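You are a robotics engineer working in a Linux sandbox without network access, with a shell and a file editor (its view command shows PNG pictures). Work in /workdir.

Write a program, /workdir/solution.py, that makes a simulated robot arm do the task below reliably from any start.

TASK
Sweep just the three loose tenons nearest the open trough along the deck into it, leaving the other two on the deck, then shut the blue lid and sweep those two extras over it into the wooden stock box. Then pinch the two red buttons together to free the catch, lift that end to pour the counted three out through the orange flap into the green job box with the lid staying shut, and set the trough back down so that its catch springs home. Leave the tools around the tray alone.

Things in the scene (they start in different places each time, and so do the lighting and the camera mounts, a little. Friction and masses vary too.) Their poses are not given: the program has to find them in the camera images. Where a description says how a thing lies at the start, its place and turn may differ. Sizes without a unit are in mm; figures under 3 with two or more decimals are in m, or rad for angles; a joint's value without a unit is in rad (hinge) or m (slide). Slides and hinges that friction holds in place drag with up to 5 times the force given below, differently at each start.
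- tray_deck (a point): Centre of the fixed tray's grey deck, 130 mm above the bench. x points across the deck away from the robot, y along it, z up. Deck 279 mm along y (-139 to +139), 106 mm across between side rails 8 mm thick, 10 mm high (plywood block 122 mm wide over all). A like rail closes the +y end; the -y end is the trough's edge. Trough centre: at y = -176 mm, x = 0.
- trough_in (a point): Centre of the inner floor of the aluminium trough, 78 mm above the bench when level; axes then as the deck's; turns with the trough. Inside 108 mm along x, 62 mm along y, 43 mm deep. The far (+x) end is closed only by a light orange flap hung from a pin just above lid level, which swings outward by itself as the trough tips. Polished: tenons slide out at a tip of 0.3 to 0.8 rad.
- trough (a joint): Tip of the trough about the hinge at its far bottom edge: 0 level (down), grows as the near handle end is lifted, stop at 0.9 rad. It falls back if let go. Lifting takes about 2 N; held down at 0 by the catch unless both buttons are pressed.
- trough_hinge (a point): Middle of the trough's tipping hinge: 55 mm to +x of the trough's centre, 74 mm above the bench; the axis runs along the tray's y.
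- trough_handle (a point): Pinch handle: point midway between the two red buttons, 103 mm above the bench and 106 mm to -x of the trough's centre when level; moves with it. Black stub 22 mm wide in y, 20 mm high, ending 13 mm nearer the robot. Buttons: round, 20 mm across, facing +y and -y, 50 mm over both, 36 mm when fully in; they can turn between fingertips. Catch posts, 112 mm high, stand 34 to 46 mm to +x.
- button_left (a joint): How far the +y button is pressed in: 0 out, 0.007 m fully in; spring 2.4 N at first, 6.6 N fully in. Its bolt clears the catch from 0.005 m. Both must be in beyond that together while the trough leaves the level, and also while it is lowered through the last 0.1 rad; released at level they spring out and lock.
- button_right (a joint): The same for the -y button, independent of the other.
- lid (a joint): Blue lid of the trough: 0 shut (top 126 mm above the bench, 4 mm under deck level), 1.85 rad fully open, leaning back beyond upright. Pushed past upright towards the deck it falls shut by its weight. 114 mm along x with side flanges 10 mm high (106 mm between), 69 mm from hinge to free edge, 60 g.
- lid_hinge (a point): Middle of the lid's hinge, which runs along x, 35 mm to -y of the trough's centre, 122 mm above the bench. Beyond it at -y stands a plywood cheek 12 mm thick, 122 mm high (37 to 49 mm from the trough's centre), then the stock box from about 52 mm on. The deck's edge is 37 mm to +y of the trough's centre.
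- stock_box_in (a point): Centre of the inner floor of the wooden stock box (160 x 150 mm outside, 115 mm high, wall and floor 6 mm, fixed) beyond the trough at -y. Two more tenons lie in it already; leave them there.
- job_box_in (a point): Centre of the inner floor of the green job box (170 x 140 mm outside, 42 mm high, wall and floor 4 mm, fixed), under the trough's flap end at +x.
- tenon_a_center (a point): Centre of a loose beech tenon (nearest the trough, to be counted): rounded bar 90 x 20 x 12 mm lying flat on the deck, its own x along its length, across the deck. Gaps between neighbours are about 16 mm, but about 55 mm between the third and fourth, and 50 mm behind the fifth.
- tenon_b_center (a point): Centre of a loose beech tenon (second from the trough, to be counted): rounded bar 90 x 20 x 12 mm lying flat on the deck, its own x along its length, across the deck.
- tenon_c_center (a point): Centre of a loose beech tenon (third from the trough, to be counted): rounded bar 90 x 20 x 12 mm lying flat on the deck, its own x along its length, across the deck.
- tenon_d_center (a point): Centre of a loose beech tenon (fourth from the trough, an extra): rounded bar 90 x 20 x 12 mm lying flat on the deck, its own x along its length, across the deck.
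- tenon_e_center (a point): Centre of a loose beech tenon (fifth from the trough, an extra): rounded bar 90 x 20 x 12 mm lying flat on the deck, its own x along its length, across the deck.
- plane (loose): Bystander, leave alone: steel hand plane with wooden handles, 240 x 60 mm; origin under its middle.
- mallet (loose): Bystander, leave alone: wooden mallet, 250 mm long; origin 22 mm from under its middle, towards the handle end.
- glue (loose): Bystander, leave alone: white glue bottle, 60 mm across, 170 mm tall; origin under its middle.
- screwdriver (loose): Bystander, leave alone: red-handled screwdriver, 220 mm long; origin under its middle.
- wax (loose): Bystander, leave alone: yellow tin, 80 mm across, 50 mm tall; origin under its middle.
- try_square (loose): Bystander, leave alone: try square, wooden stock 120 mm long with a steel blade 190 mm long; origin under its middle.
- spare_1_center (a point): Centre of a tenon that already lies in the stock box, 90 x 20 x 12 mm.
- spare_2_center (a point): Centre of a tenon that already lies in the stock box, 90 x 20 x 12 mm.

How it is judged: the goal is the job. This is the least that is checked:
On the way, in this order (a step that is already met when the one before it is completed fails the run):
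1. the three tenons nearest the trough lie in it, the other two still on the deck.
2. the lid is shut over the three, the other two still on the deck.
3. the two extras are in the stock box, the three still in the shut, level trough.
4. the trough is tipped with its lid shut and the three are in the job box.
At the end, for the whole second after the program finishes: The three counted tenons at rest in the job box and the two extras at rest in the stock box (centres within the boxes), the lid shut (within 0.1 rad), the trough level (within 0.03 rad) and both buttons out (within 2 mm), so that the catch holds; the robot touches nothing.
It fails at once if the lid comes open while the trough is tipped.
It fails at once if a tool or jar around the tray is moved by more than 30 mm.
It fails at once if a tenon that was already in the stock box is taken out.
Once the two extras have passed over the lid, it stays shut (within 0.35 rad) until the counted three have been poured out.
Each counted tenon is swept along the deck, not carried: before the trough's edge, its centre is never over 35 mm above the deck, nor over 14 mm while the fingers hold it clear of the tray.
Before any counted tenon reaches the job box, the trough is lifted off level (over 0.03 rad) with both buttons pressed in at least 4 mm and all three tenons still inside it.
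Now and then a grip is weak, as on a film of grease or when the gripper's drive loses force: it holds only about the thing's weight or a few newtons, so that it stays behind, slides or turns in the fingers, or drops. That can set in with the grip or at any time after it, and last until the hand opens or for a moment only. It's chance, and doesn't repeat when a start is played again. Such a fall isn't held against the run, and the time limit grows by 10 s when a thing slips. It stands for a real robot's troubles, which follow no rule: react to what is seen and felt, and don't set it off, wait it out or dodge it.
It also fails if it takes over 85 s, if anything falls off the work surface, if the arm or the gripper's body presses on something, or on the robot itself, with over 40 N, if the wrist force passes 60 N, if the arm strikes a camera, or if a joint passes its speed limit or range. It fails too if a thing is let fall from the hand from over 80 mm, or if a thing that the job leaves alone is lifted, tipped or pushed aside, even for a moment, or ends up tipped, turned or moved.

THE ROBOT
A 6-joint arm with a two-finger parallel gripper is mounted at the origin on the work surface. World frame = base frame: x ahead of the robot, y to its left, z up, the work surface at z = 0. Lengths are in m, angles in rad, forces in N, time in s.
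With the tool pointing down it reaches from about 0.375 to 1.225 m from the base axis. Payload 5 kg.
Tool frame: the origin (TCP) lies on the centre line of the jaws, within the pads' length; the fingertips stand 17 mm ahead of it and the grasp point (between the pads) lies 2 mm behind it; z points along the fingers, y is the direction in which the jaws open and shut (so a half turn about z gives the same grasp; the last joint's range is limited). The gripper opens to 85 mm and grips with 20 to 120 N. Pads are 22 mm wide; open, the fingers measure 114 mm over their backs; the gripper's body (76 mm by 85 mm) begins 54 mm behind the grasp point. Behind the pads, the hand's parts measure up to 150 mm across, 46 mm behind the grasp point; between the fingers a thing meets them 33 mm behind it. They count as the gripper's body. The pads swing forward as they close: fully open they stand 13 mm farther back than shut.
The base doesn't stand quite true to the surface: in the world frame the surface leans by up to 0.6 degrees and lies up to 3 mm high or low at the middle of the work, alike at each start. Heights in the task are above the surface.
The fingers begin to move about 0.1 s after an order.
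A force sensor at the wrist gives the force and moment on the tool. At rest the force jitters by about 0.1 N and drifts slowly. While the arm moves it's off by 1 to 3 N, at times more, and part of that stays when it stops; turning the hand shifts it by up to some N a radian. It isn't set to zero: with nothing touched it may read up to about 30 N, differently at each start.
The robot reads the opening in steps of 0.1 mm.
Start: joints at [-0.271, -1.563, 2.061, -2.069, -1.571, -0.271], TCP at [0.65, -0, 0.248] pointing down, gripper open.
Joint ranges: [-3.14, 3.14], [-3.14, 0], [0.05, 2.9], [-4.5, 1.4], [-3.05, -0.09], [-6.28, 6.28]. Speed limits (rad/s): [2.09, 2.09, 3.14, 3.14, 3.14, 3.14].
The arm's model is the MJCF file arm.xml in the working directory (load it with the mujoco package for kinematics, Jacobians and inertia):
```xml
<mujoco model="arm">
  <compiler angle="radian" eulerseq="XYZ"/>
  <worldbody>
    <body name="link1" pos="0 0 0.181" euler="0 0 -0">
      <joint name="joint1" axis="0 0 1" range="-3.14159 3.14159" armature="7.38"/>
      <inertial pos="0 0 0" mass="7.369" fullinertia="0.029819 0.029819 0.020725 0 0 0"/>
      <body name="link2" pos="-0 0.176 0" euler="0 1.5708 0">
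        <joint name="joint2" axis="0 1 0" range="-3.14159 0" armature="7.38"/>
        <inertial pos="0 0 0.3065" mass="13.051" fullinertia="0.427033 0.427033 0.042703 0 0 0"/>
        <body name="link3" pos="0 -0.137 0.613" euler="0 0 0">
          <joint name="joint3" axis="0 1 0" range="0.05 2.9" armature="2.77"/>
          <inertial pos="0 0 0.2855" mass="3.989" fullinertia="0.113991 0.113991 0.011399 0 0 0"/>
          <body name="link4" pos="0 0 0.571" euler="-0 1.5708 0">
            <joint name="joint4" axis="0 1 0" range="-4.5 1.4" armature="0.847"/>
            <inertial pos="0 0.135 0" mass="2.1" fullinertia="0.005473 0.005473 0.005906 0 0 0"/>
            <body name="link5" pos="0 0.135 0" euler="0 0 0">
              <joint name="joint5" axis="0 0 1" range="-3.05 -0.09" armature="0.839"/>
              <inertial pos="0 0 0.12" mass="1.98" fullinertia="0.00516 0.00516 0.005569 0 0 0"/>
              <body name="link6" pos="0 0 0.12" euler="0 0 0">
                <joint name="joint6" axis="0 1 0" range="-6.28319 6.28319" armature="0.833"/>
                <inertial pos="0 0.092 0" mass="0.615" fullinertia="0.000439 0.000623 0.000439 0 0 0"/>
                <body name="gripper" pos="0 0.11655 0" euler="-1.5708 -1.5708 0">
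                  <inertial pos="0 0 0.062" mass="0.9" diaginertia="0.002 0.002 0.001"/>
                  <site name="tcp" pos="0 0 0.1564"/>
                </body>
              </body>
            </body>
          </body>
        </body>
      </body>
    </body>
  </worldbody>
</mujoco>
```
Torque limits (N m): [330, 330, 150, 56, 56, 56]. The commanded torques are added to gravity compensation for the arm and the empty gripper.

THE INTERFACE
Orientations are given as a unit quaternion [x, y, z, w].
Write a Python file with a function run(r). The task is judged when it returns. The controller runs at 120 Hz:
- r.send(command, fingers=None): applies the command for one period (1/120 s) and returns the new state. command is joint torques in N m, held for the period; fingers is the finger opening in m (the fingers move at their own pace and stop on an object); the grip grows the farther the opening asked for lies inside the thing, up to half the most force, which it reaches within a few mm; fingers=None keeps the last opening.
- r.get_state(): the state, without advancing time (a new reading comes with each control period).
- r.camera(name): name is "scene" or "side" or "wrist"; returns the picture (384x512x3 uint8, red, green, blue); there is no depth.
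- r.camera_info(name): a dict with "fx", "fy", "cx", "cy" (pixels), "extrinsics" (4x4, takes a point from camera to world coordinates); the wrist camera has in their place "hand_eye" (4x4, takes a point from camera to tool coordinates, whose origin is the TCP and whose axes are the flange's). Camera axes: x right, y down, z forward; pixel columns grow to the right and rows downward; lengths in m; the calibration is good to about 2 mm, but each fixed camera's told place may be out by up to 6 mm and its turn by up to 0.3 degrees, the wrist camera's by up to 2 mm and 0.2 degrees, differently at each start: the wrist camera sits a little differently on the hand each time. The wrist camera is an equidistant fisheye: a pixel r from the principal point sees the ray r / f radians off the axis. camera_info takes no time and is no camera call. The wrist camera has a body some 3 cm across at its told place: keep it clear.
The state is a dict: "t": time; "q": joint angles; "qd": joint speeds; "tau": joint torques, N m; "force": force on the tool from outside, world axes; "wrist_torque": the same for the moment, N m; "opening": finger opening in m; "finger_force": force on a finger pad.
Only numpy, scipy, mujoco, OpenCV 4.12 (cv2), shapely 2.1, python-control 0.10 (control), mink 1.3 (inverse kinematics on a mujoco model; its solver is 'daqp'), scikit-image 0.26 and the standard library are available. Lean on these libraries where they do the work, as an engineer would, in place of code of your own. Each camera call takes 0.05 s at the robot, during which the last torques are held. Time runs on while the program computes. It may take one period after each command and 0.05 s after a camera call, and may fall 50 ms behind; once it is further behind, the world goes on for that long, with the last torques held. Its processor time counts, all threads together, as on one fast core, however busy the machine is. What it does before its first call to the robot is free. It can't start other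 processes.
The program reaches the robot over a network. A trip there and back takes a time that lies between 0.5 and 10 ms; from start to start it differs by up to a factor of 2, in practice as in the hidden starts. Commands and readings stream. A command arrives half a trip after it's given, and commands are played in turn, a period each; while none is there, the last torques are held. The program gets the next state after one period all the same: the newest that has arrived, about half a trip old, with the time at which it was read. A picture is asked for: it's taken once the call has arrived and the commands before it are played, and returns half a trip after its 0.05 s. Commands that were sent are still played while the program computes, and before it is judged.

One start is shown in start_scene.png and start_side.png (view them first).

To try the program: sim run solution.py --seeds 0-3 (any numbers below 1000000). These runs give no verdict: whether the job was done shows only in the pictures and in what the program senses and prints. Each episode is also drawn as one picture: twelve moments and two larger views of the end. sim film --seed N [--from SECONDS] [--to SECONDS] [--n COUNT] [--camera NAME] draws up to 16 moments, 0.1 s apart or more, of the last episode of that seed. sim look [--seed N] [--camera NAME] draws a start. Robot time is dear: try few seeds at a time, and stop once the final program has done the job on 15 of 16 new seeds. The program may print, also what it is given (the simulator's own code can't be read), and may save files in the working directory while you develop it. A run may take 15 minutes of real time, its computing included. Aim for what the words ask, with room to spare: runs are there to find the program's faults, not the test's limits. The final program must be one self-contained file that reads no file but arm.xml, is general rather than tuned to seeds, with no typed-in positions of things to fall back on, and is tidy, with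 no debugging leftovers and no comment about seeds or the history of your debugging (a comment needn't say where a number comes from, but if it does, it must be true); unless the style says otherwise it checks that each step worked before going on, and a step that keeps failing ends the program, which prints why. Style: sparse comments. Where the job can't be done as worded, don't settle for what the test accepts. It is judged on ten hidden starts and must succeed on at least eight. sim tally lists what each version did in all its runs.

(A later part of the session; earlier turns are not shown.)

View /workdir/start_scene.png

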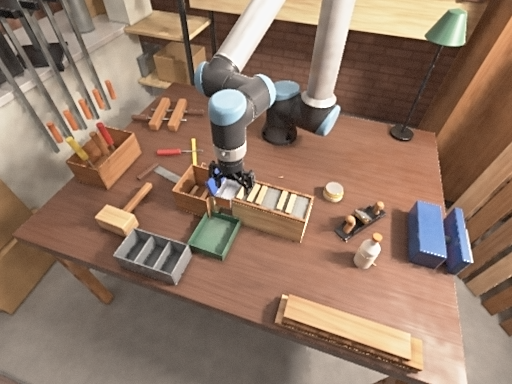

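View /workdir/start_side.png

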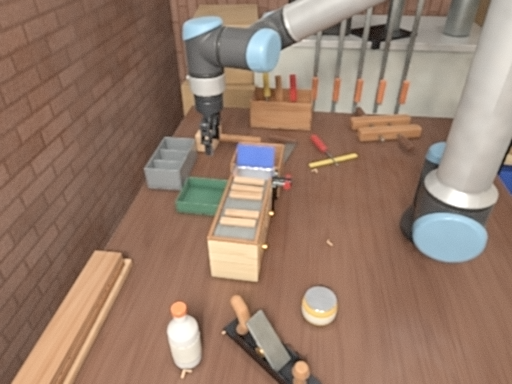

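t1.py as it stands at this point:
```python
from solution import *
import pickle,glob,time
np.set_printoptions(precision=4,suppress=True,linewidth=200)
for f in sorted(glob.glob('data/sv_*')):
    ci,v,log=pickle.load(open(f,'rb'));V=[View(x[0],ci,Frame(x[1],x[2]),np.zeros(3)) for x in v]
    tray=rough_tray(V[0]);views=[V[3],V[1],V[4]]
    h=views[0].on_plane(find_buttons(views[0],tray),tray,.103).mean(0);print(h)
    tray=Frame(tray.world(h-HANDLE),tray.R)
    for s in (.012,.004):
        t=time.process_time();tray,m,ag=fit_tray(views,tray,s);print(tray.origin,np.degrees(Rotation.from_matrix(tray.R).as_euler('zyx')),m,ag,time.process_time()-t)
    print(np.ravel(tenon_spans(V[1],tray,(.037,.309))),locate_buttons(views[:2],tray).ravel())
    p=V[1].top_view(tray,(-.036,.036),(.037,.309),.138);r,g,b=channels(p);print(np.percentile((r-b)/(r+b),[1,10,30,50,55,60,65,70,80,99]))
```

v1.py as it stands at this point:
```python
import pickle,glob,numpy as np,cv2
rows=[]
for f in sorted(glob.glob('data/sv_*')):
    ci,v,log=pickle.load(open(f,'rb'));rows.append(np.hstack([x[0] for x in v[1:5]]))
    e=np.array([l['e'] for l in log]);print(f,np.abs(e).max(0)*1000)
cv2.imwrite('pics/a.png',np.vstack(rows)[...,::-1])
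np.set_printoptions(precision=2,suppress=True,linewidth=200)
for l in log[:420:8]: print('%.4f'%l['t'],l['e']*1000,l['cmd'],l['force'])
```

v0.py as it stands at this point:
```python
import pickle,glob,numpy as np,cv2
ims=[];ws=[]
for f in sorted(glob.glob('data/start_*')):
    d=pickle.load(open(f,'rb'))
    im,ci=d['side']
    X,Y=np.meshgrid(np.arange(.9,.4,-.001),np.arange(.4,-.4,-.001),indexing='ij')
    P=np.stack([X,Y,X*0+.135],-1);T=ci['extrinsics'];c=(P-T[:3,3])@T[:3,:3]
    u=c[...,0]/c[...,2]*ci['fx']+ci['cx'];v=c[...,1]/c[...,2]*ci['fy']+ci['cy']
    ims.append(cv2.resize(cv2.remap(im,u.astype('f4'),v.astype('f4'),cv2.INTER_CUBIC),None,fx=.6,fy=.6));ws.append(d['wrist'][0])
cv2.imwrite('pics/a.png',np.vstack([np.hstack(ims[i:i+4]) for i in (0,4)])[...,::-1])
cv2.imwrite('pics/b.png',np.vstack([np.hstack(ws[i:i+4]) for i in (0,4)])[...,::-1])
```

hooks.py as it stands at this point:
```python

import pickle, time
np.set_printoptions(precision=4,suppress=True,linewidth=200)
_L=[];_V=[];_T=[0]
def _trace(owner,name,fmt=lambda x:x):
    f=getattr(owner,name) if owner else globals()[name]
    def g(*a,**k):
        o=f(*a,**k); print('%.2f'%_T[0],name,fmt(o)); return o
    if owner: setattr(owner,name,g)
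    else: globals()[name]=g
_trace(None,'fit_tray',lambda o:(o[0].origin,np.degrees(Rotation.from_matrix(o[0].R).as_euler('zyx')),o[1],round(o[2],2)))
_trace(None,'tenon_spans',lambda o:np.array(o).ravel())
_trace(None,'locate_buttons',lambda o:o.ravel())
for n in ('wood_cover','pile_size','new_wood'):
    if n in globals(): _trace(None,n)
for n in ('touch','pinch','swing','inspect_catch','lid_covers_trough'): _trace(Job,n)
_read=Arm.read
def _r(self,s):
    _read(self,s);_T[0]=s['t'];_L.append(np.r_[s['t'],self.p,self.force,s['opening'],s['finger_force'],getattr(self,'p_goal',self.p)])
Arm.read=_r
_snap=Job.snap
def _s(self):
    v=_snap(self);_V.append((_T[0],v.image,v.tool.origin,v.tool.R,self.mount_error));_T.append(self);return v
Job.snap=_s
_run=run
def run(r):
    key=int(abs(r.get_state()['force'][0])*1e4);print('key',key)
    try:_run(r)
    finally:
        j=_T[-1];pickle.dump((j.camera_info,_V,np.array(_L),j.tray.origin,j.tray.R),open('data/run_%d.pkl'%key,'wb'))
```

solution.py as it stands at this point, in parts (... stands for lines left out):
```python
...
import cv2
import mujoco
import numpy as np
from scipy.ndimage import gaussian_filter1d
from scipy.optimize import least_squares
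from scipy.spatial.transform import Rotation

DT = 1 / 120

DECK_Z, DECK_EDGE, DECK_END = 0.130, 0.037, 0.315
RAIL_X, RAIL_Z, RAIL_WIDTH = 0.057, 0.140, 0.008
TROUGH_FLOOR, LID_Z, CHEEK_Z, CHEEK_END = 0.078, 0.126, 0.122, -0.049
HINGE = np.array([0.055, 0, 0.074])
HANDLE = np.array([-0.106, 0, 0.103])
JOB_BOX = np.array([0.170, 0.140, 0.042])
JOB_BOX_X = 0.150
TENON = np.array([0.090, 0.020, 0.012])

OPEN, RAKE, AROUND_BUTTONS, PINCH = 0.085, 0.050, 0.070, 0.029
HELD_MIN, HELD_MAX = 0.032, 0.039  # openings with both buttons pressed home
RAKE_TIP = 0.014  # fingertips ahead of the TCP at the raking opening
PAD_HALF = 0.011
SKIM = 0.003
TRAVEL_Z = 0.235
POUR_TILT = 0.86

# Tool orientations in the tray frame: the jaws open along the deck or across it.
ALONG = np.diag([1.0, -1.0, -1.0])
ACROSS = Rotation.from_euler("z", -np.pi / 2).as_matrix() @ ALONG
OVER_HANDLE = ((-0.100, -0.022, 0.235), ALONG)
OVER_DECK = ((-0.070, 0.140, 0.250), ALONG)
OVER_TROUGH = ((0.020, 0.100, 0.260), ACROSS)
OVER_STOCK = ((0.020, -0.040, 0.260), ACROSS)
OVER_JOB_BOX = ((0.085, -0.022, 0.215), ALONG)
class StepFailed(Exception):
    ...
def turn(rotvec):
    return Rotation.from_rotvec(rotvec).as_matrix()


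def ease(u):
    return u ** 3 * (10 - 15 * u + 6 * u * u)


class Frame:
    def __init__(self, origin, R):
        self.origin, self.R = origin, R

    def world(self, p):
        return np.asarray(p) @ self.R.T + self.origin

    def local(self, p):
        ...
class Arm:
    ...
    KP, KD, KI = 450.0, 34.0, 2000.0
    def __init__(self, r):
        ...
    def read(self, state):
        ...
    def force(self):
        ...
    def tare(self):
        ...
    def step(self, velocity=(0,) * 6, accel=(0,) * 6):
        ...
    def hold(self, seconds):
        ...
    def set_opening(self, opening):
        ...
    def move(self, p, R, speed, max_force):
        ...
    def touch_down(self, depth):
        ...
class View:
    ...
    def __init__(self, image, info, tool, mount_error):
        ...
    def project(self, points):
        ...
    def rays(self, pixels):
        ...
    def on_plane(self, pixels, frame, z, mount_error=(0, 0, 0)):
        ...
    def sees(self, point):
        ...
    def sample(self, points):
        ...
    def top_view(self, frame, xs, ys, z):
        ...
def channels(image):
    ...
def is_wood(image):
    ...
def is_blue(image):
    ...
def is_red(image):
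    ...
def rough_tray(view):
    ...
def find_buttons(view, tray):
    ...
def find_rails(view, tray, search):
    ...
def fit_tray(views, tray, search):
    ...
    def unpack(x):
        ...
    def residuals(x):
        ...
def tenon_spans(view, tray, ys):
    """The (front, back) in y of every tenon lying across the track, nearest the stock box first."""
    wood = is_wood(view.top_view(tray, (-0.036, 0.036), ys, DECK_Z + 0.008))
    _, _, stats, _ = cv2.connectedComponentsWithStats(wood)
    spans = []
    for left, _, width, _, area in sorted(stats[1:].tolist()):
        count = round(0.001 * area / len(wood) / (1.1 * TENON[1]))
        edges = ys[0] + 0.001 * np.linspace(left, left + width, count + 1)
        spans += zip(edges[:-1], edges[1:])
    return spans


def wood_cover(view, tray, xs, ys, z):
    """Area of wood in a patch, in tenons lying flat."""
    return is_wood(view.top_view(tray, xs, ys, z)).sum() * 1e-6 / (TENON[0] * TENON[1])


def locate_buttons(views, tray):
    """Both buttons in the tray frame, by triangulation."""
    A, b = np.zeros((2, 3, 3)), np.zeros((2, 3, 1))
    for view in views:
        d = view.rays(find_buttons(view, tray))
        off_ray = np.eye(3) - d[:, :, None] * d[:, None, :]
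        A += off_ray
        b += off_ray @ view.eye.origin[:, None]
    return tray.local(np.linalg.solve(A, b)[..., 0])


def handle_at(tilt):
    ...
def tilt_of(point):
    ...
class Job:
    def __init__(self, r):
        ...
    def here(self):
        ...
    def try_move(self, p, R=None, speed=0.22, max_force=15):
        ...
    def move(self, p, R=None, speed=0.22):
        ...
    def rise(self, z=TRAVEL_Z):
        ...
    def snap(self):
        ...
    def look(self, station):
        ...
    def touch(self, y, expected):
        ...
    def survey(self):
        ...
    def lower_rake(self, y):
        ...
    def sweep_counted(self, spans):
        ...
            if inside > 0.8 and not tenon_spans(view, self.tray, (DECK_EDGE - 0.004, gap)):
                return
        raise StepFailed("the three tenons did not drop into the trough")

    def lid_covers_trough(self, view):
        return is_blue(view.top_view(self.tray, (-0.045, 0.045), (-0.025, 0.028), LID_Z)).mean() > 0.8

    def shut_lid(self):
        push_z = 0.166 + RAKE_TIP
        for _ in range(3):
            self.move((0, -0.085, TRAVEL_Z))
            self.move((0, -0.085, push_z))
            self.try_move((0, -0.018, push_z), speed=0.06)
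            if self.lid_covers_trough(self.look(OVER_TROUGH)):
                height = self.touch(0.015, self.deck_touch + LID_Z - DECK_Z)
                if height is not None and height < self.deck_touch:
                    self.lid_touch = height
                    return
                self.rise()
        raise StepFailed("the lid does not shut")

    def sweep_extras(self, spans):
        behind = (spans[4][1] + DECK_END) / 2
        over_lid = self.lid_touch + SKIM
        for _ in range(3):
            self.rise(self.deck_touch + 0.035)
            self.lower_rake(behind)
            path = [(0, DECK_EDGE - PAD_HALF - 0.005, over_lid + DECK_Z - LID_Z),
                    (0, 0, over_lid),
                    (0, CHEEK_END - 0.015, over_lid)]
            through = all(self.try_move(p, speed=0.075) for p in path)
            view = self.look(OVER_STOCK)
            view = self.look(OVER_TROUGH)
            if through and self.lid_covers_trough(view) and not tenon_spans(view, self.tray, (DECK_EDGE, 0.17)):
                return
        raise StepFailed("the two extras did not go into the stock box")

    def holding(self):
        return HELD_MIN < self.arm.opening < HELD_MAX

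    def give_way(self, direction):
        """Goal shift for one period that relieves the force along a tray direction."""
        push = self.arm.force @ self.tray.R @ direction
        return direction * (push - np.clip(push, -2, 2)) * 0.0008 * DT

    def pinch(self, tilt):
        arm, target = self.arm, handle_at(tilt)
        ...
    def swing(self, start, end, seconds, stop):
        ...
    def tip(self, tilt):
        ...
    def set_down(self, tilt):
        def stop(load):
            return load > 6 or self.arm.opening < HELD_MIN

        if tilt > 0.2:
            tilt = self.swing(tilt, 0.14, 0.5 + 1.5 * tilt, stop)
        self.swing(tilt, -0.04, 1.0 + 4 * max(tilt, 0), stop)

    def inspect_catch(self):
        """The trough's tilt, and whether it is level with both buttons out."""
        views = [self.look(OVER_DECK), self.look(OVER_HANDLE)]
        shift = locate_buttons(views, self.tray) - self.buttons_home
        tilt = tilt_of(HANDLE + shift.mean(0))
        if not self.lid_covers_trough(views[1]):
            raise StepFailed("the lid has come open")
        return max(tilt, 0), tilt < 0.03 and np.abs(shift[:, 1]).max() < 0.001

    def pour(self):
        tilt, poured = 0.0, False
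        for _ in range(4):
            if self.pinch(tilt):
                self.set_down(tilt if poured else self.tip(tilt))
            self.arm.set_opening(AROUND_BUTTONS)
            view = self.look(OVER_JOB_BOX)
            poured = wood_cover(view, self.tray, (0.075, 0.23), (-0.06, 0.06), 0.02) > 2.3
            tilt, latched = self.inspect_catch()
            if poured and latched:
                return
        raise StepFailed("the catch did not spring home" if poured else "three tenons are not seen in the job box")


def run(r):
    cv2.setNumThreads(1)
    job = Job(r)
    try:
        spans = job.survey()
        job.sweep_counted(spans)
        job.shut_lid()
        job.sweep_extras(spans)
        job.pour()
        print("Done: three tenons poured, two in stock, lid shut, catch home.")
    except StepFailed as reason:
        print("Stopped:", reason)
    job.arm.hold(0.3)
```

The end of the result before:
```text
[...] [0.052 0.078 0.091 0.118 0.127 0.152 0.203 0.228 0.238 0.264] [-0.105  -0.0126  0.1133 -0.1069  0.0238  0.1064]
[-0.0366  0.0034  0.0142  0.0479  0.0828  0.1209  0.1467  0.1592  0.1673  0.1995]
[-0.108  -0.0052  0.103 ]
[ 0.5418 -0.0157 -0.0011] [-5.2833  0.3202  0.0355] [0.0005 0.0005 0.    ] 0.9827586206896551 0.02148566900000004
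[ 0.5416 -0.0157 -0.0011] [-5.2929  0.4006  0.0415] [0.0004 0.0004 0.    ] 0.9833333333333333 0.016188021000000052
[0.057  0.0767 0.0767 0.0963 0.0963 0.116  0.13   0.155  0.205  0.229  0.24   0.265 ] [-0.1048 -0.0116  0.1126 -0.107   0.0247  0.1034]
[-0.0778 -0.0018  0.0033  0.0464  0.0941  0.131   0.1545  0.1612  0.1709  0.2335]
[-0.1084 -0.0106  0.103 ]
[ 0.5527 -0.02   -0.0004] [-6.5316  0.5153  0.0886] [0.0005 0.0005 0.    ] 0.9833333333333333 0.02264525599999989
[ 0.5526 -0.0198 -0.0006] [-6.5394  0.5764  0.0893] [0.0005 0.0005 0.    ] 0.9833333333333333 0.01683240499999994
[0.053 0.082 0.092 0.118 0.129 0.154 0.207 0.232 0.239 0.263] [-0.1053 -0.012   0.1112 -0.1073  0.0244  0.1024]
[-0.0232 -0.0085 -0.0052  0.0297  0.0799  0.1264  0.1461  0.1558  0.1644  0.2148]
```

```bash
cd /workdir; cat > show.py <<'E'
import pickle,sys,numpy as np,cv2
ci,V,L,o,R=pickle.load(open('data/run_%s.pkl'%sys.argv[1],'rb'))
ims=[cv2.putText(v[1].copy(),'%.1f'%v[0],(5,375),0,.7,(255,255,0),2) for v in V[1:]]
while len(ims)%4: ims.append(ims[0]*0)
cv2.imwrite('pics/a.png',np.vstack([np.hstack(ims[i:i+4]) for i in range(0,len(ims),4)])[...,::-1])
import matplotlib; matplotlib.use('Agg'); import matplotlib.pyplot as P
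f,a=P.subplots(3,figsize=(18,10),sharex=True)
a[0].plot(L[:,0],(L[:,1:4]-o)@R);a[1].plot(L[:,0],L[:,4:7]@R);a[2].plot(L[:,0],L[:,7]*1000,L[:,0],L[:,8])
for x in a:x.grid()
P.tight_layout();P.savefig('pics/b.png')
E
cat solution.py hooks.py > dbg.py; sim run dbg.py --seeds 0; python show.py 36439
```

View /workdir/pics/a.png

View /workdir/pics/b.png

```text
seed 0: ran (83.32 s)
  peaks (forces smoothed over 0.04 s; joint_speed as a share of its limit): {'wrist_N': 46.66, 'joint_speed': 0.72}
  printed:
    key 36439
    4.04 fit_tray (array([ 0.5518, -0.0193, -0.0001]), array([-6.5673,  0.9237,  0.0196]), array([0.0004, 0.0004, 0.    ]), np.float64(0.98))
    4.14 fit_tray (array([ 0.5519, -0.0191, -0.0003]), array([-6.5839,  0.8372,  0.0615]), array([0.0004, 0.0004, 0.    ]), np.float64(0.98))
    4.24 tenon_spans [0.053 0.081 0.092 0.117 0.128 0.153 0.207 0.232 0.238 0.263]
    4.24 locate_buttons [-0.1044 -0.0127  0.1111 -0.1071  0.024   0.1021]
    6.08 touch 0.1454398046118442
    10.12 wood_cover 1.7505555555555554
    10.12 tenon_spans []
    13.87 lid_covers_trough True
    15.96 touch 0.1403948022274791
    18.82 touch 0.14603940450635322
    25.92 lid_covers_trough True
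    25.92 tenon_spans []
    29.48 pinch True
    32.48 swing 0.86
    35.27 swing 0.14
    36.25 swing 0.007764419522066246
    38.35 wood_cover 2.236666666666667
    40.62 locate_buttons [-0.104  -0.0133  0.1104 -0.1064  0.0242  0.1033]
    40.62 lid_covers_trough True
    40.62 inspect_catch (np.float64(0.001596587230565577), np.True_)
    43.19 pinch True
    46.19 swing 0.86
    48.98 swing 0.14
    49.96 swing 0.009339212451900086
    52.06 wood_cover 2.2416666666666663
    54.33 locate_buttons [-0.104  -0.0133  0.1107 -0.1063  0.0241  0.1037]
    54.33 lid_covers_trough True
    54.33 inspect_catch (np.float64(0.0037369229057285236), np.True_)
    56.89 pinch True
    59.89 swing 0.8599999999999999
    62.68 swing 0.14
    63.65 swing 0.010932184422686064
    65.75 wood_cover 2.2316666666666665
    68.02 locate_buttons [-0.1039 -0.0131  0.1107 -0.1063  0.0241  0.1035]
    68.02 lid_covers_trough True
    68.02 inspect_catch (np.float64(0.003422823724320373), np.True_)
    70.58 pinch True
    73.58 swing 0.86
    76.38 swing 0.14
    77.34 swing 0.010932184422686064
    79.44 wood_cover 2.246111111111111
    81.72 locate_buttons [-0.1039 -0.0131  0.1109 -0.1065  0.0242  0.1031]
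    81.72 lid_covers_trough True
    81.72 inspect_catch (np.float64(0.0027691411387620324), np.True_)
    Stopped: three tenons are not seen in the job box
seed 0 drawn, picture: /workdir/pics/film_12_0.png
1 run
```

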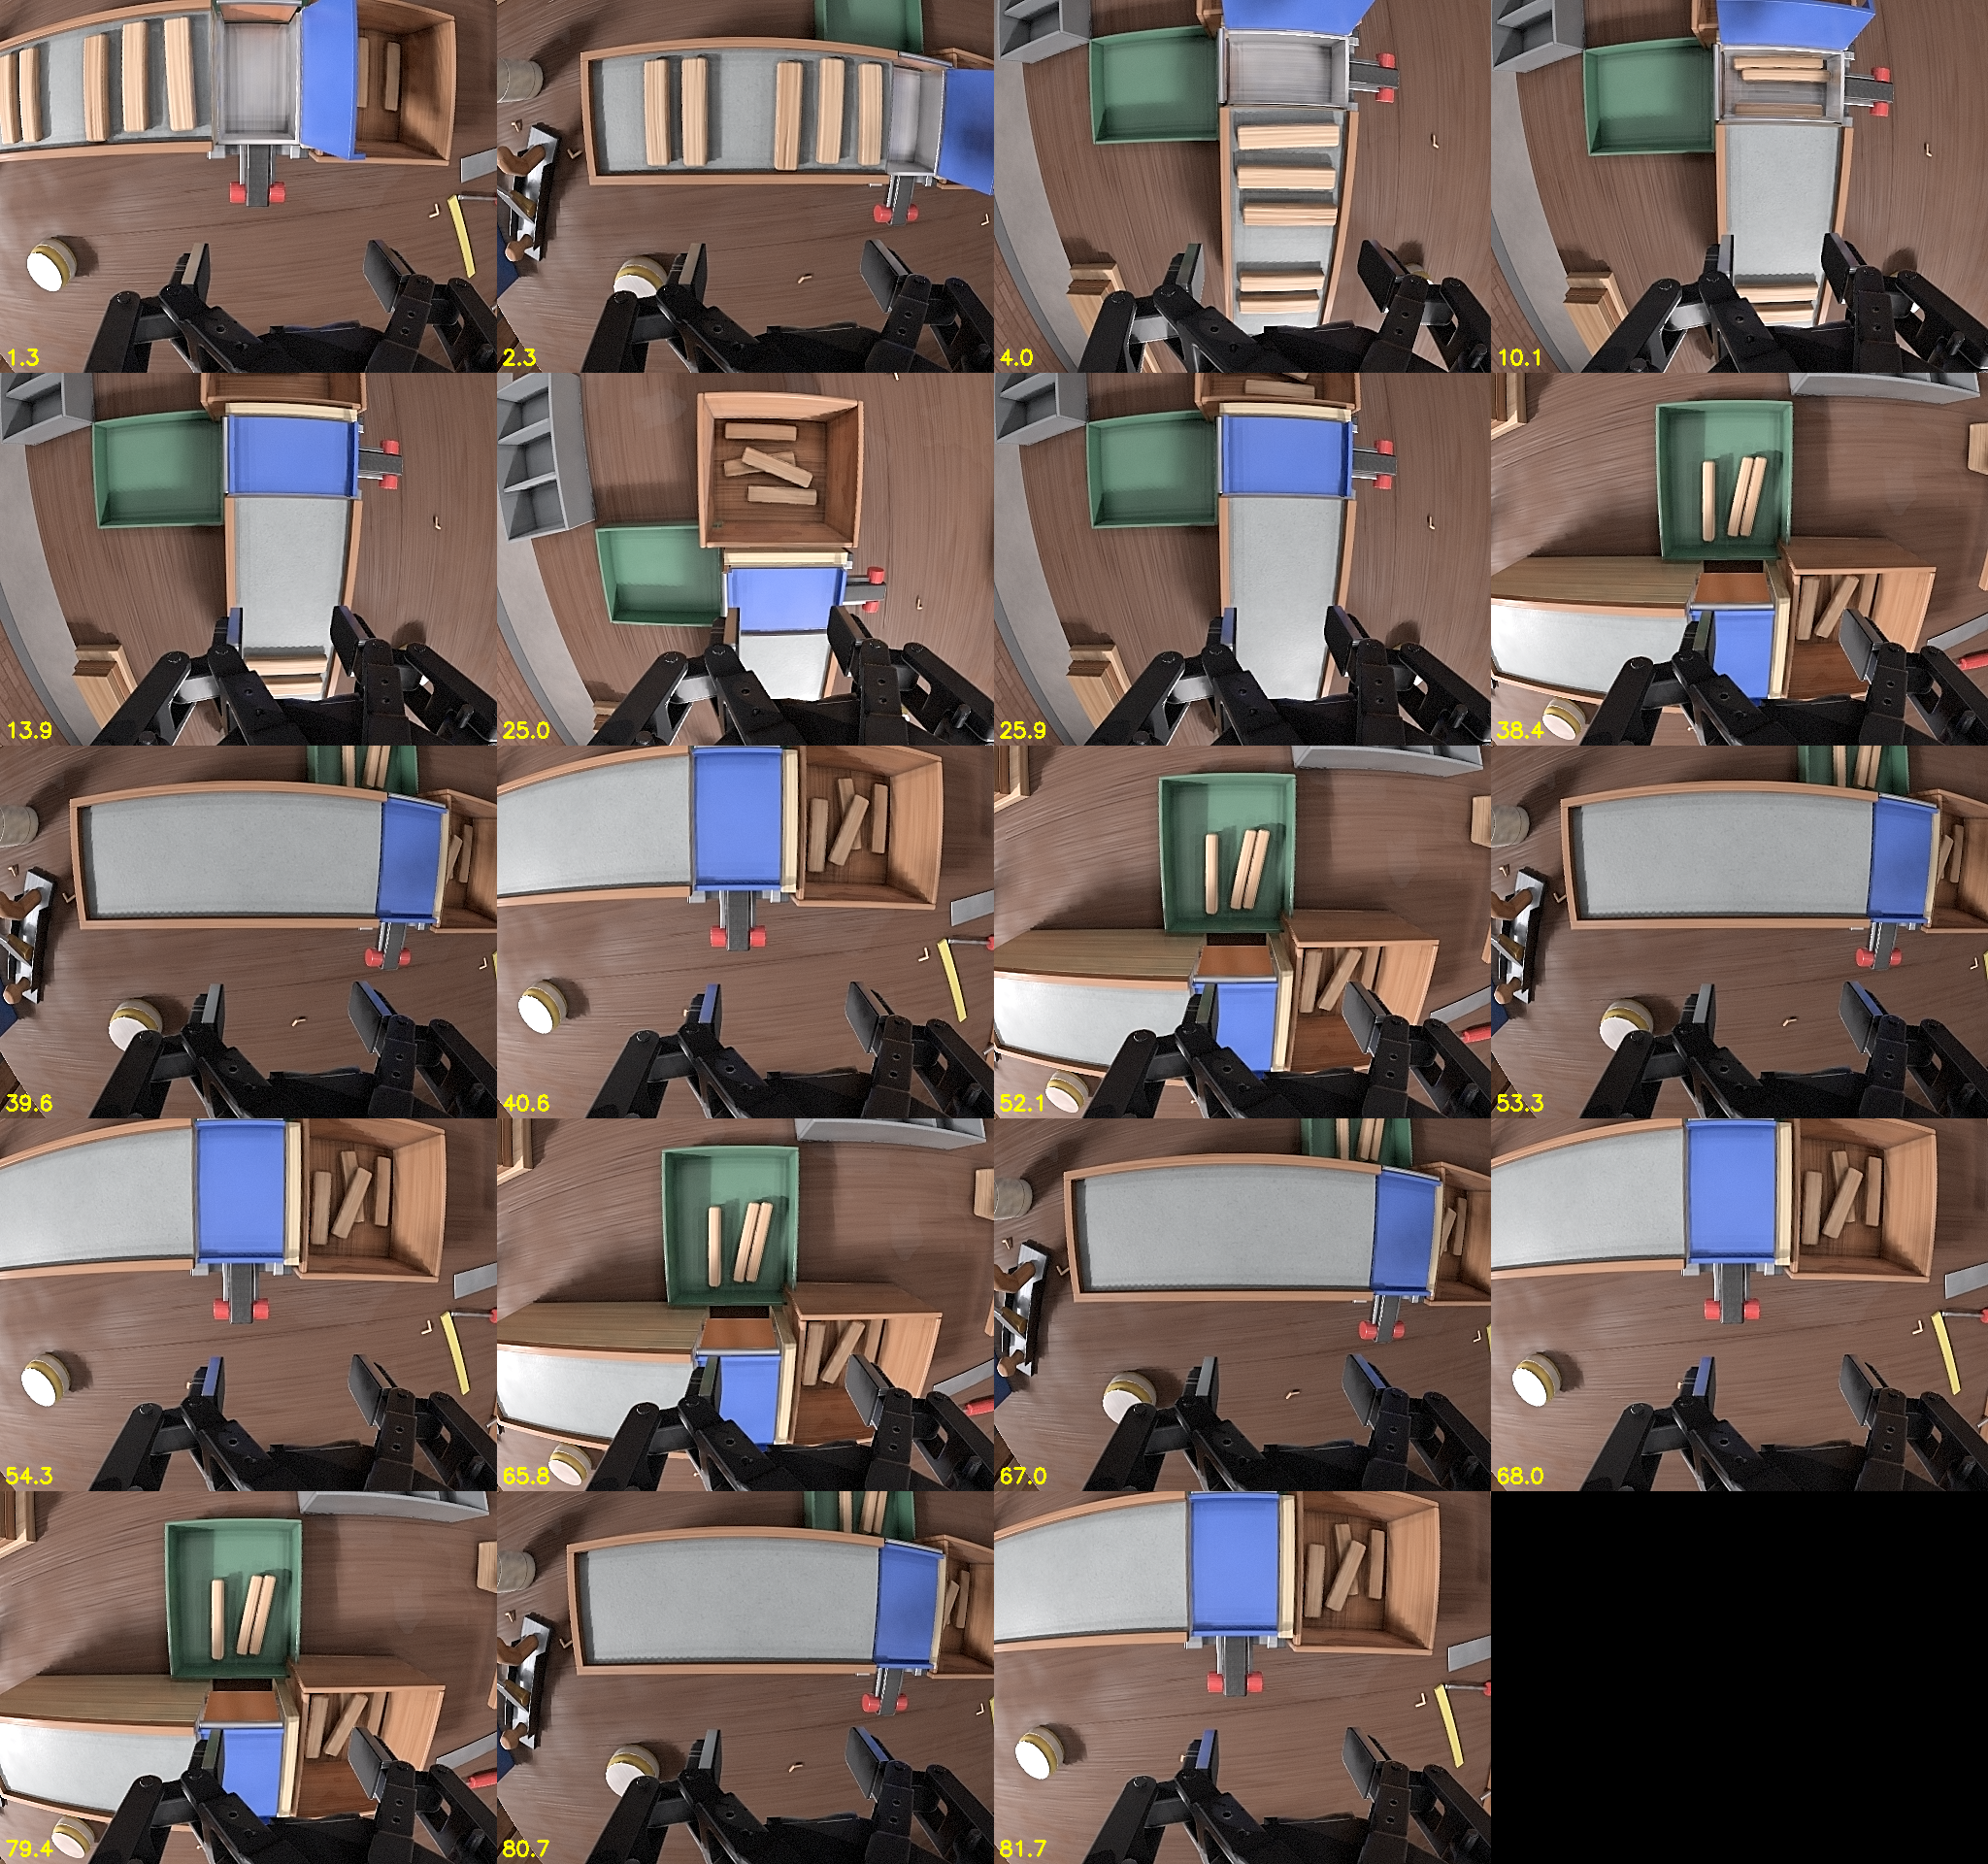

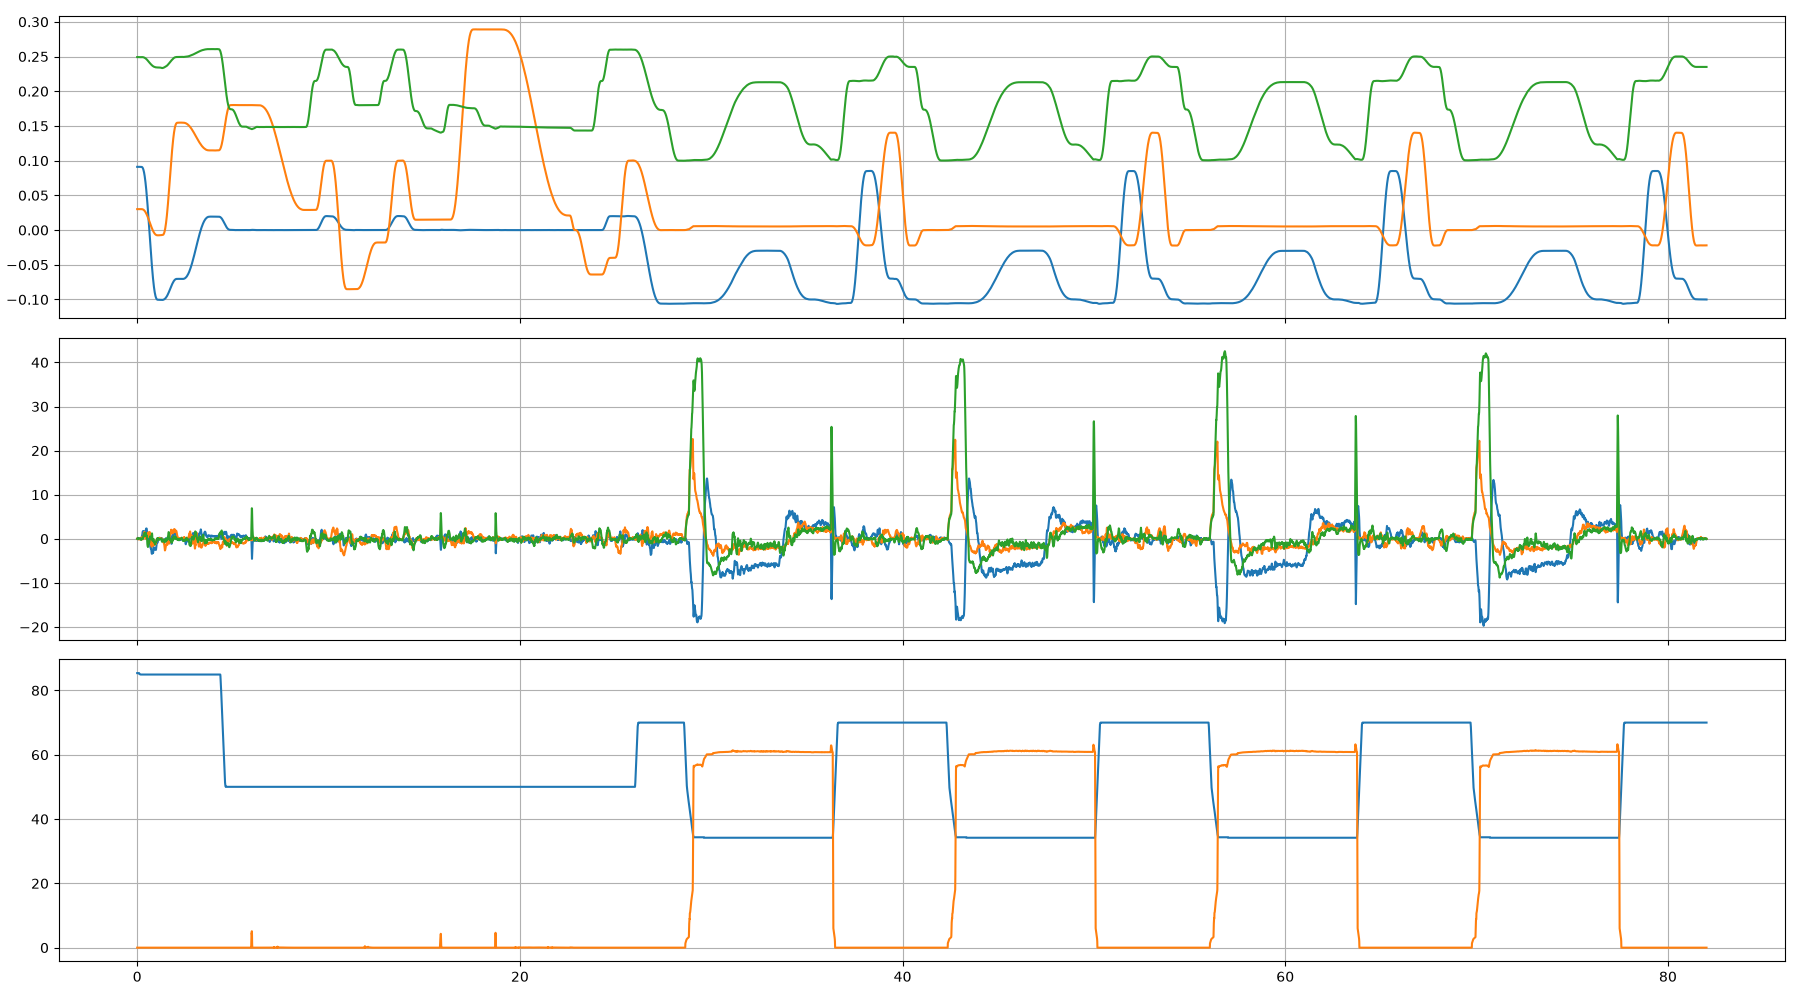

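```bash
cd /workdir; cat > ed.py <<'E'
import re
s=open('solution.py').read()
def rep(a,b):
    global s
    assert s.count(a)==1,a
    s=s.replace(a,b)
def between(a,b,new):
    global s
    i=s.index(a);j=s.index(b,i);s=s[:i]+new+s[j:]
E
cat > e1.py <<'E'
exec(open('ed.py').read())
rep("0.130, 0.037, 0.315","0.130, 0.037, 0.307")
rep("TROUGH_FLOOR, LID_Z, CHEEK_Z, CHEEK_END = 0.078, 0.126, 0.122, -0.049","TROUGH_FLOOR, LID_Z, CHEEK_END = 0.078, 0.126, -0.049")
rep("HELD_MIN, HELD_MAX = 0.032, 0.039","HELD_MIN, HELD_MAX = 0.0315, 0.038")
rep("RAKE_TIP = 0.014 ","RAKE_TIP = 0.015 ")
rep("def locate_buttons(",'''def count_in_job_box(view, tray):
    """Tenons that can be told apart from above; dark seams separate those that touch."""
    patch = view.top_view(tray, (0.068, 0.235), (-0.062, 0.066), 0.02)
    red = channels(patch)[0]
    seams = red < 0.8 * cv2.morphologyEx(red, cv2.MORPH_CLOSE, np.ones((7, 7), np.uint8))
    bars = cv2.morphologyEx(is_wood(patch) * ~seams, cv2.MORPH_OPEN, np.ones((5, 5), np.uint8))
    areas = cv2.connectedComponentsWithStats(bars, connectivity=4)[2][1:, cv2.CC_STAT_AREA] / TENON_MM2
    return int(np.ceil(areas[areas > 0.3] / 1.2).sum())


def changed_area(before, after, tray, xs, ys, z):
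    """Area of a patch that differs between two pictures from one pose, in tenons lying flat."""
    a, b = (np.log(v.top_view(tray, xs, ys, z) + 10) for v in (before, after))
    change = np.abs(b - a - np.median(b - a, axis=(0, 1))).max(-1) > 0.12
    return cv2.morphologyEx(change.astype(np.uint8), cv2.MORPH_OPEN, np.ones((4, 4), np.uint8)).sum() / TENON_MM2


def locate_buttons(''')
rep(".sum() * 1e-6 / (TENON[0] * TENON[1])",".sum() / TENON_MM2")
rep("TENON = np.array([0.090, 0.020, 0.012])","TENON_WIDTH, TENON_MM2 = 0.020, 90 * 20")
rep("count = round(0.001 * area / len(wood) / (1.1 * TENON[1]))","count = round(0.001 * area / len(wood) / (1.25 * TENON_WIDTH))")
between("    def shut_lid(","    def holding(",'''    def shut_lid(self):
        """Shuts the lid and returns a picture of it with the stock box."""
        push_z = 0.166 + RAKE_TIP
        for _ in range(3):
            self.move((0, -0.085, TRAVEL_Z))
            self.move((0, -0.085, push_z))
            self.try_move((0, -0.018, push_z), speed=0.06)
            view = self.look(OVER_STOCK)
            if self.lid_covers_trough(view):
                height = self.touch(0.015, self.deck_touch + LID_Z - DECK_Z)
                if height is not None and height < self.deck_touch:
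                    self.lid_touch = height
                    return view
                self.rise()
        raise StepFailed("the lid does not shut")

    def sweep_extras(self, spans, before):
        behind = (spans[4][1] + DECK_END) / 2
        over_lid = self.lid_touch + SKIM
        path = [(0, DECK_EDGE - PAD_HALF - 0.005, over_lid + DECK_Z - LID_Z),
                (0, 0.005, over_lid),
                (0, CHEEK_END - 0.015, over_lid)]
        for _ in range(3):
            self.rise(self.deck_touch + 0.035)
            self.lower_rake(behind)
            through = all(self.try_move(p, speed=0.07) for p in path)
            after = self.look(OVER_STOCK)
            arrived = changed_area(before, after, self.tray, (-0.075, 0.075), (-0.2, -0.055), 0.02)
            stranded = changed_area(before, after, self.tray, (-0.05, 0.05), (-0.062, 0.03), LID_Z)
            on_deck = tenon_spans(self.look(OVER_DECK), self.tray, (DECK_EDGE, DECK_END - 0.006))
            if through and arrived > 0.4 and stranded < 0.3 and not on_deck and self.lid_covers_trough(after):
                return
        raise StepFailed("the two extras did not go into the stock box")

''')
between("    def give_way(","    def inspect_catch(",'''    def give_way(self, directions):
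        """Goal shift for one period that relieves the force along the given tray directions."""
        push = directions @ (self.arm.force @ self.tray.R)
        return (push - np.clip(push, -2, 2)) @ directions * 0.001 * DT

    def pinch(self, tilt):
        arm, target = self.arm, handle_at(tilt)
        arm.fingers = AROUND_BUTTONS
        self.move(target + [0, 0, 0.07], ALONG)
        arm.set_opening(AROUND_BUTTONS)
        if not self.try_move(target - [0, 0, 0.004], speed=0.08, max_force=10):
            return False
        arm.tare()
        for opening in np.r_[np.linspace(0.054, PINCH, 100), np.full(40, PINCH)]:
            arm.fingers = opening
            arm.p_goal = self.tray.world(self.here + self.give_way(np.eye(3)))
            arm.step()
        return self.holding()

    def swing(self, tilts, stop):
        """Carries the handle round the hinge until stop(resisting force); returns the tilt reached."""
        arm = self.arm
        for last, tilt in zip(tilts, tilts[1:]):
            point = handle_at(tilt)
            stride = point - handle_at(last)
            radial = (point - HINGE) / np.linalg.norm(point - HINGE)
            arm.p_goal = self.tray.world(self.here + stride + self.give_way(np.array([radial, (0, 1, 0)])))
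            arm.step(np.r_[self.tray.R @ stride / DT, 0, 0, 0])
            ahead = np.sign(tilts[-1] - tilts[0]) * np.array([radial[2], 0, -radial[0]])
            if stop(-arm.force @ self.tray.R @ ahead):
                return tilt
        return tilts[-1]

    def tip(self, tilt):
        """Lifts and waits; returns the tilt reached and whether the grip lasted at full tilt."""
        tilts = np.r_[ramp(tilt, POUR_TILT, 2.6), np.full(round(1.2 / DT), POUR_TILT)]
        tilt = self.swing(tilts, lambda load: load > 18 or not self.holding())
        return tilt, tilt > POUR_TILT - 0.03 and self.holding()

    def set_down(self, tilt):
        def dropped():
            return self.arm.opening < HELD_MIN

        if tilt > 0.15:
            tilt = self.swing(ramp(tilt, 0.11, 0.6 + 1.5 * tilt), lambda load: load > 12 or dropped())
        if tilt <= 0.15:
            self.swing(np.arange(tilt, -0.05, -0.08 * DT), lambda load: load > 7 or dropped())

''')
rep("class Frame:",'''def ramp(start, end, seconds):
    return start + (end - start) * ease(np.linspace(0, 1, round(seconds / DT)))


class Frame:''')
between("    def pour(","def run(",'''    def pour(self):
        tilt, full_tips, poured = 0.0, 0, False
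        for _ in range(4):
            if self.pinch(tilt):
                if not poured:
                    tilt, full = self.tip(tilt)
                    full_tips += full
                self.set_down(tilt)
            self.arm.set_opening(AROUND_BUTTONS)
            seen = count_in_job_box(self.look(OVER_JOB_BOX), self.tray)
            # One tenon can hide another, so a short count earns one more full tip only.
            poured = full_tips >= (1 if seen >= 3 else 2)
            tilt, latched = self.inspect_catch()
            if poured and latched:
                if seen < 3:
                    raise StepFailed(f"only {seen} tenons can be told apart in the job box after two full tips")
                return
        raise StepFailed("the catch did not spring home" if poured else "the trough could not be tipped fully")


''')
rep('''        job.shut_lid()
        job.sweep_extras(spans)''','''        before = job.shut_lid()
        job.sweep_extras(spans, before)''')
open('solution.py','w').write(s)
E
python e1.py; sed -i "s/'pile_size','new_wood'/'count_in_job_box','changed_area'/" hooks.py; sed -i 's/\.309/.301/g' t1.py; python t1.py
python - <<'E'
from solution import *
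import pickle
ci,V,L,o,R=pickle.load(open('data/run_36439.pkl','rb'))
for i in (8,11,14):
    v=V[i];print(count_in_job_box(View(v[1],ci,Frame(v[2],v[3]),v[4]),Frame(o,R)))
E
```

```text
[-0.11   -0.0111  0.103 ]
[ 0.5271  0.0182 -0.001 ] [1.9335 0.0376 0.1072] [0.0012 0.0011 0.    ] 0.9833333333333333 0.02449787800000003
[ 0.5271  0.0181 -0.0009] [1.936  0.0101 0.0424] [0.0011 0.0011 0.    ] 0.9833333333333333 0.020816544999999964
[0.045 0.072 0.085 0.111 0.12  0.145 0.196 0.221 0.231 0.257] [-0.1051 -0.0195  0.1128 -0.107   0.017   0.1058]
[-0.0082  0.005   0.0155  0.0557  0.0944  0.1274  0.1502  0.1599  0.1677  0.2006]
[-0.108  -0.0052  0.103 ]
[ 0.5427 -0.0085 -0.0009] [-5.2191  0.2676  0.241 ] [0.0005 0.0004 0.    ] 0.9827586206896551 0.02277652699999999
[ 0.5424 -0.0086 -0.0009] [-5.22    0.4135  0.2467] [0.0005 0.0004 0.    ] 0.9824561403508771 0.01888240299999988
[0.051 0.08  0.08  0.109 0.123 0.148 0.198 0.222 0.233 0.258] [-0.105  -0.0183  0.1124 -0.1072  0.018   0.1031]
[-0.0677 -0.0009  0.0045  0.0654  0.1043  0.1402  0.156   0.1622  0.1717  0.2332]
[-0.1084 -0.0106  0.103 ]
[ 0.5537 -0.0128 -0.0001] [-6.4734  0.5372  0.1886] [0.0005 0.0005 0.    ] 0.9833333333333333 0.026752892999999833
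[ 0.5539 -0.0128 -0.0002] [-6.4625  0.4636  0.2182] [0.0005 0.0005 0.    ] 0.9666666666666667 0.01901217299999991
[0.047 0.076 0.086 0.111 0.122 0.147 0.2   0.225 0.232 0.256] [-0.1056 -0.0187  0.1111 -0.1075  0.0176  0.1021]
[-0.0211 -0.0083 -0.0045  0.0398  0.0935  0.1307  0.1488  0.1568  0.1646  0.2152]
3
3
3
```

```bash
cd /workdir; cat > e2.py <<'E'
exec(open('ed.py').read())
rep('''    wood = is_wood(view.top_view(tray, (-0.036, 0.036), ys, DECK_Z + 0.008))
''','''    patch = view.top_view(tray, (-0.036, 0.036), ys, DECK_Z + 0.008)
    r, _, b = channels(patch)
    lit = r - b > 0.4 * cv2.dilate(r - b, np.ones((1, 25), np.uint8))
    wood = is_wood(patch * lit[..., None])
''')
rep("(1.25 * TENON_WIDTH)","(1.15 * TENON_WIDTH)")
open('solution.py','w').write(s)
E
python e2.py; python t1.py | awk 'NR%5==4'; cat solution.py hooks.py > dbg.py; sim run dbg.py --seeds 1-4
```

```text
[0.046 0.071 0.085 0.111 0.121 0.144 0.197 0.221 0.232 0.257] [-0.1051 -0.0195  0.1128 -0.107   0.017   0.1058]
[0.052 0.078 0.083 0.109 0.125 0.148 0.2   0.222 0.235 0.258] [-0.105  -0.0183  0.1124 -0.1072  0.018   0.1031]
[0.048 0.075 0.087 0.111 0.123 0.147 0.201 0.224 0.233 0.256] [-0.1056 -0.0187  0.1111 -0.1075  0.0176  0.1021]
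seed 1: ran (42.63 s)
  peaks (forces smoothed over 0.04 s; joint_speed as a share of its limit): {'wrist_N': 15.17, 'joint_speed': 0.6}
  printed:
    key 10713
    4.15 fit_tray (array([ 0.5265,  0.0184, -0.0007]), array([1.9555, 0.3135, 0.1239]), array([0.0012, 0.0012, 0.    ]), np.float64(0.97))
    4.25 fit_tray (array([ 0.5267,  0.0182, -0.0004]), array([1.9509, 0.2089, 0.0753]), array([0.0012, 0.0012, 0.    ]), np.float64(0.97))
    4.35 tenon_spans [0.046 0.071 0.086 0.11  0.121 0.144 0.197 0.221 0.232 0.257]
    4.35 locate_buttons [-0.1045 -0.0193  0.1122 -0.1068  0.0174  0.1059]
    6.27 touch 0.145342879578626
    10.14 wood_cover 1.86
    10.14 tenon_spans []
    13.63 lid_covers_trough True
    15.64 touch 0.1405144601129984
    18.49 touch 0.14583296343277127
    24.87 changed_area 3.511111111111111
    24.87 changed_area 0.0
    26.58 tenon_spans []
    26.58 lid_covers_trough True
    29.63 pinch True
    33.42 swing 0.86
    35.31 swing 0.10999999999999999
    36.67 swing 0.0013333333333339775
    38.77 count_in_job_box 3
    41.03 locate_buttons [-0.1038 -0.0207  0.1116 -0.1056  0.0163  0.1067]
    41.03 lid_covers_trough True
    41.03 inspect_catch (np.float64(0.00018308081040446789), np.True_)
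    Done: three tenons poured, two in stock, lid shut, catch home.
seed 2: ran (42.63 s)
  peaks (forces smoothed over 0.04 s; joint_speed as a share of its limit): {'wrist_N': 14.32, 'joint_speed': 0.59}
  printed:
    key 2718
    4.09 fit_tray (array([ 0.5411, -0.0079, -0.0014]), array([-5.2403,  1.0227,  0.3919]), array([0.0004, 0.0004, 0.    ]), np.float64(0.98))
    4.19 fit_tray (array([ 0.541 , -0.0078, -0.0014]), array([-5.2625,  1.0179,  0.3698]), array([0.0004, 0.0004, 0.    ]), np.float64(0.98))
    4.29 tenon_spans [0.052 0.077 0.083 0.108 0.124 0.147 0.199 0.221 0.234 0.258]
    4.29 locate_buttons [-0.104  -0.019   0.1121 -0.1065  0.0179  0.1035]
    6.18 touch 0.14574045590802195
    10.10 wood_cover 2.5277777777777777
    10.10 tenon_spans []
    13.59 lid_covers_trough True
    15.55 touch 0.1415868201492839
    18.44 touch 0.14579030013838035
    24.82 changed_area 4.475555555555555
    24.82 changed_area 0.0
    26.54 tenon_spans []
    26.54 lid_covers_trough True
    29.59 pinch True
    33.38 swing 0.86
    35.27 swing 0.10999999999999999
    36.66 swing -0.001333333333332673
    38.76 count_in_job_box 3
    41.02 locate_buttons [-0.1036 -0.0196  0.1117 -0.1062  0.0174  0.1033]
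    41.02 lid_covers_trough True
    41.02 inspect_catch (0, np.True_)
    Done: three tenons poured, two in stock, lid shut, catch home.
seed 3: ran (43.09 s)
  peaks (forces smoothed over 0.04 s; joint_speed as a share of its limit): {'wrist_N': 14.74, 'joint_speed': 0.62}
  printed:
    key 33228
    4.39 fit_tray (array([ 0.5167, -0.1215, -0.    ]), array([ 3.8509,  1.176 , -0.005 ]), array([-0.0001, -0.0001,  0.    ]), np.float64(0.93))
    4.49 fit_tray (array([ 0.5167, -0.1211, -0.0002]), array([3.8224, 1.1208, 0.103 ]), array([-0.0001, -0.0001,  0.    ]), np.float64(0.93))
    4.59 tenon_spans [0.05  0.075 0.087 0.111 0.125 0.147 0.201 0.223 0.234 0.259]
    4.59 locate_buttons [-0.1037 -0.0188  0.1102 -0.1059  0.0184  0.1027]
    6.60 touch 0.14457186838305644
    10.53 wood_cover 1.9733333333333334
    10.53 tenon_spans []
    14.03 lid_covers_trough True
    16.02 touch 0.13995529450855562
    18.90 touch 0.14484566095463974
    25.29 changed_area 2.8905555555555558
    25.29 changed_area 0.0
    27.00 tenon_spans []
    27.00 lid_covers_trough True
    30.05 pinch True
    33.84 swing 0.86
    35.73 swing 0.10999999999999999
    37.12 swing -0.0019999999999993356
    39.23 count_in_job_box 3
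    41.49 locate_buttons [-0.1036 -0.0185  0.1103 -0.1061  0.0185  0.1025]
    41.49 lid_covers_trough True
    41.49 inspect_catch (0, np.True_)
    Done: three tenons poured, two in stock, lid shut, catch home.
seed 4: ran (42.53 s)
  peaks (forces smoothed over 0.04 s; joint_speed as a share of its limit): {'wrist_N': 14.35, 'joint_speed': 0.6}
  printed:
    key 82415
    3.99 fit_tray (array([ 0.5767, -0.0406, -0.0017]), array([-5.3437,  0.4812, -0.1469]), array([-0.0001, -0.0001,  0.    ]), np.float64(0.92))
    4.09 fit_tray (array([ 0.5767, -0.0406, -0.0017]), array([-5.3384,  0.5157, -0.111 ]), array([-0., -0.,  0.]), np.float64(0.92))
    4.19 tenon_spans [0.051 0.078 0.086 0.11  0.123 0.148 0.201 0.225 0.238 0.261]
    4.19 locate_buttons [-0.1037 -0.0169  0.1109 -0.1063  0.02    0.1027]
    6.00 touch 0.14680029977048623
    9.93 wood_cover 2.7172222222222224
    9.93 tenon_spans []
    13.43 lid_covers_trough True
    15.49 touch 0.14141690101815638
    18.33 touch 0.1476686861014715
    24.74 changed_area 1.2455555555555555
    24.74 changed_area 0.0
    26.45 tenon_spans []
    26.45 lid_covers_trough True
    29.50 pinch True
    33.29 swing 0.86
    35.17 swing 0.10999999999999999
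    36.56 swing -0.0006666666666660104
    38.66 count_in_job_box 3
    40.92 locate_buttons [-0.1036 -0.0167  0.1114 -0.1063  0.0203  0.103 ]
    40.92 lid_covers_trough True
    40.92 inspect_catch (np.float64(0.002556040379898372), np.True_)
    Done: three tenons poured, two in stock, lid shut, catch home.
seed 1 drawn, picture: /workdir/pics/film_16_1.png
seed 2 drawn, picture: /workdir/pics/film_16_2.png
seed 3 drawn, picture: /workdir/pics/film_16_3.png
seed 4 drawn, picture: /workdir/pics/film_16_4.png
4 run
```

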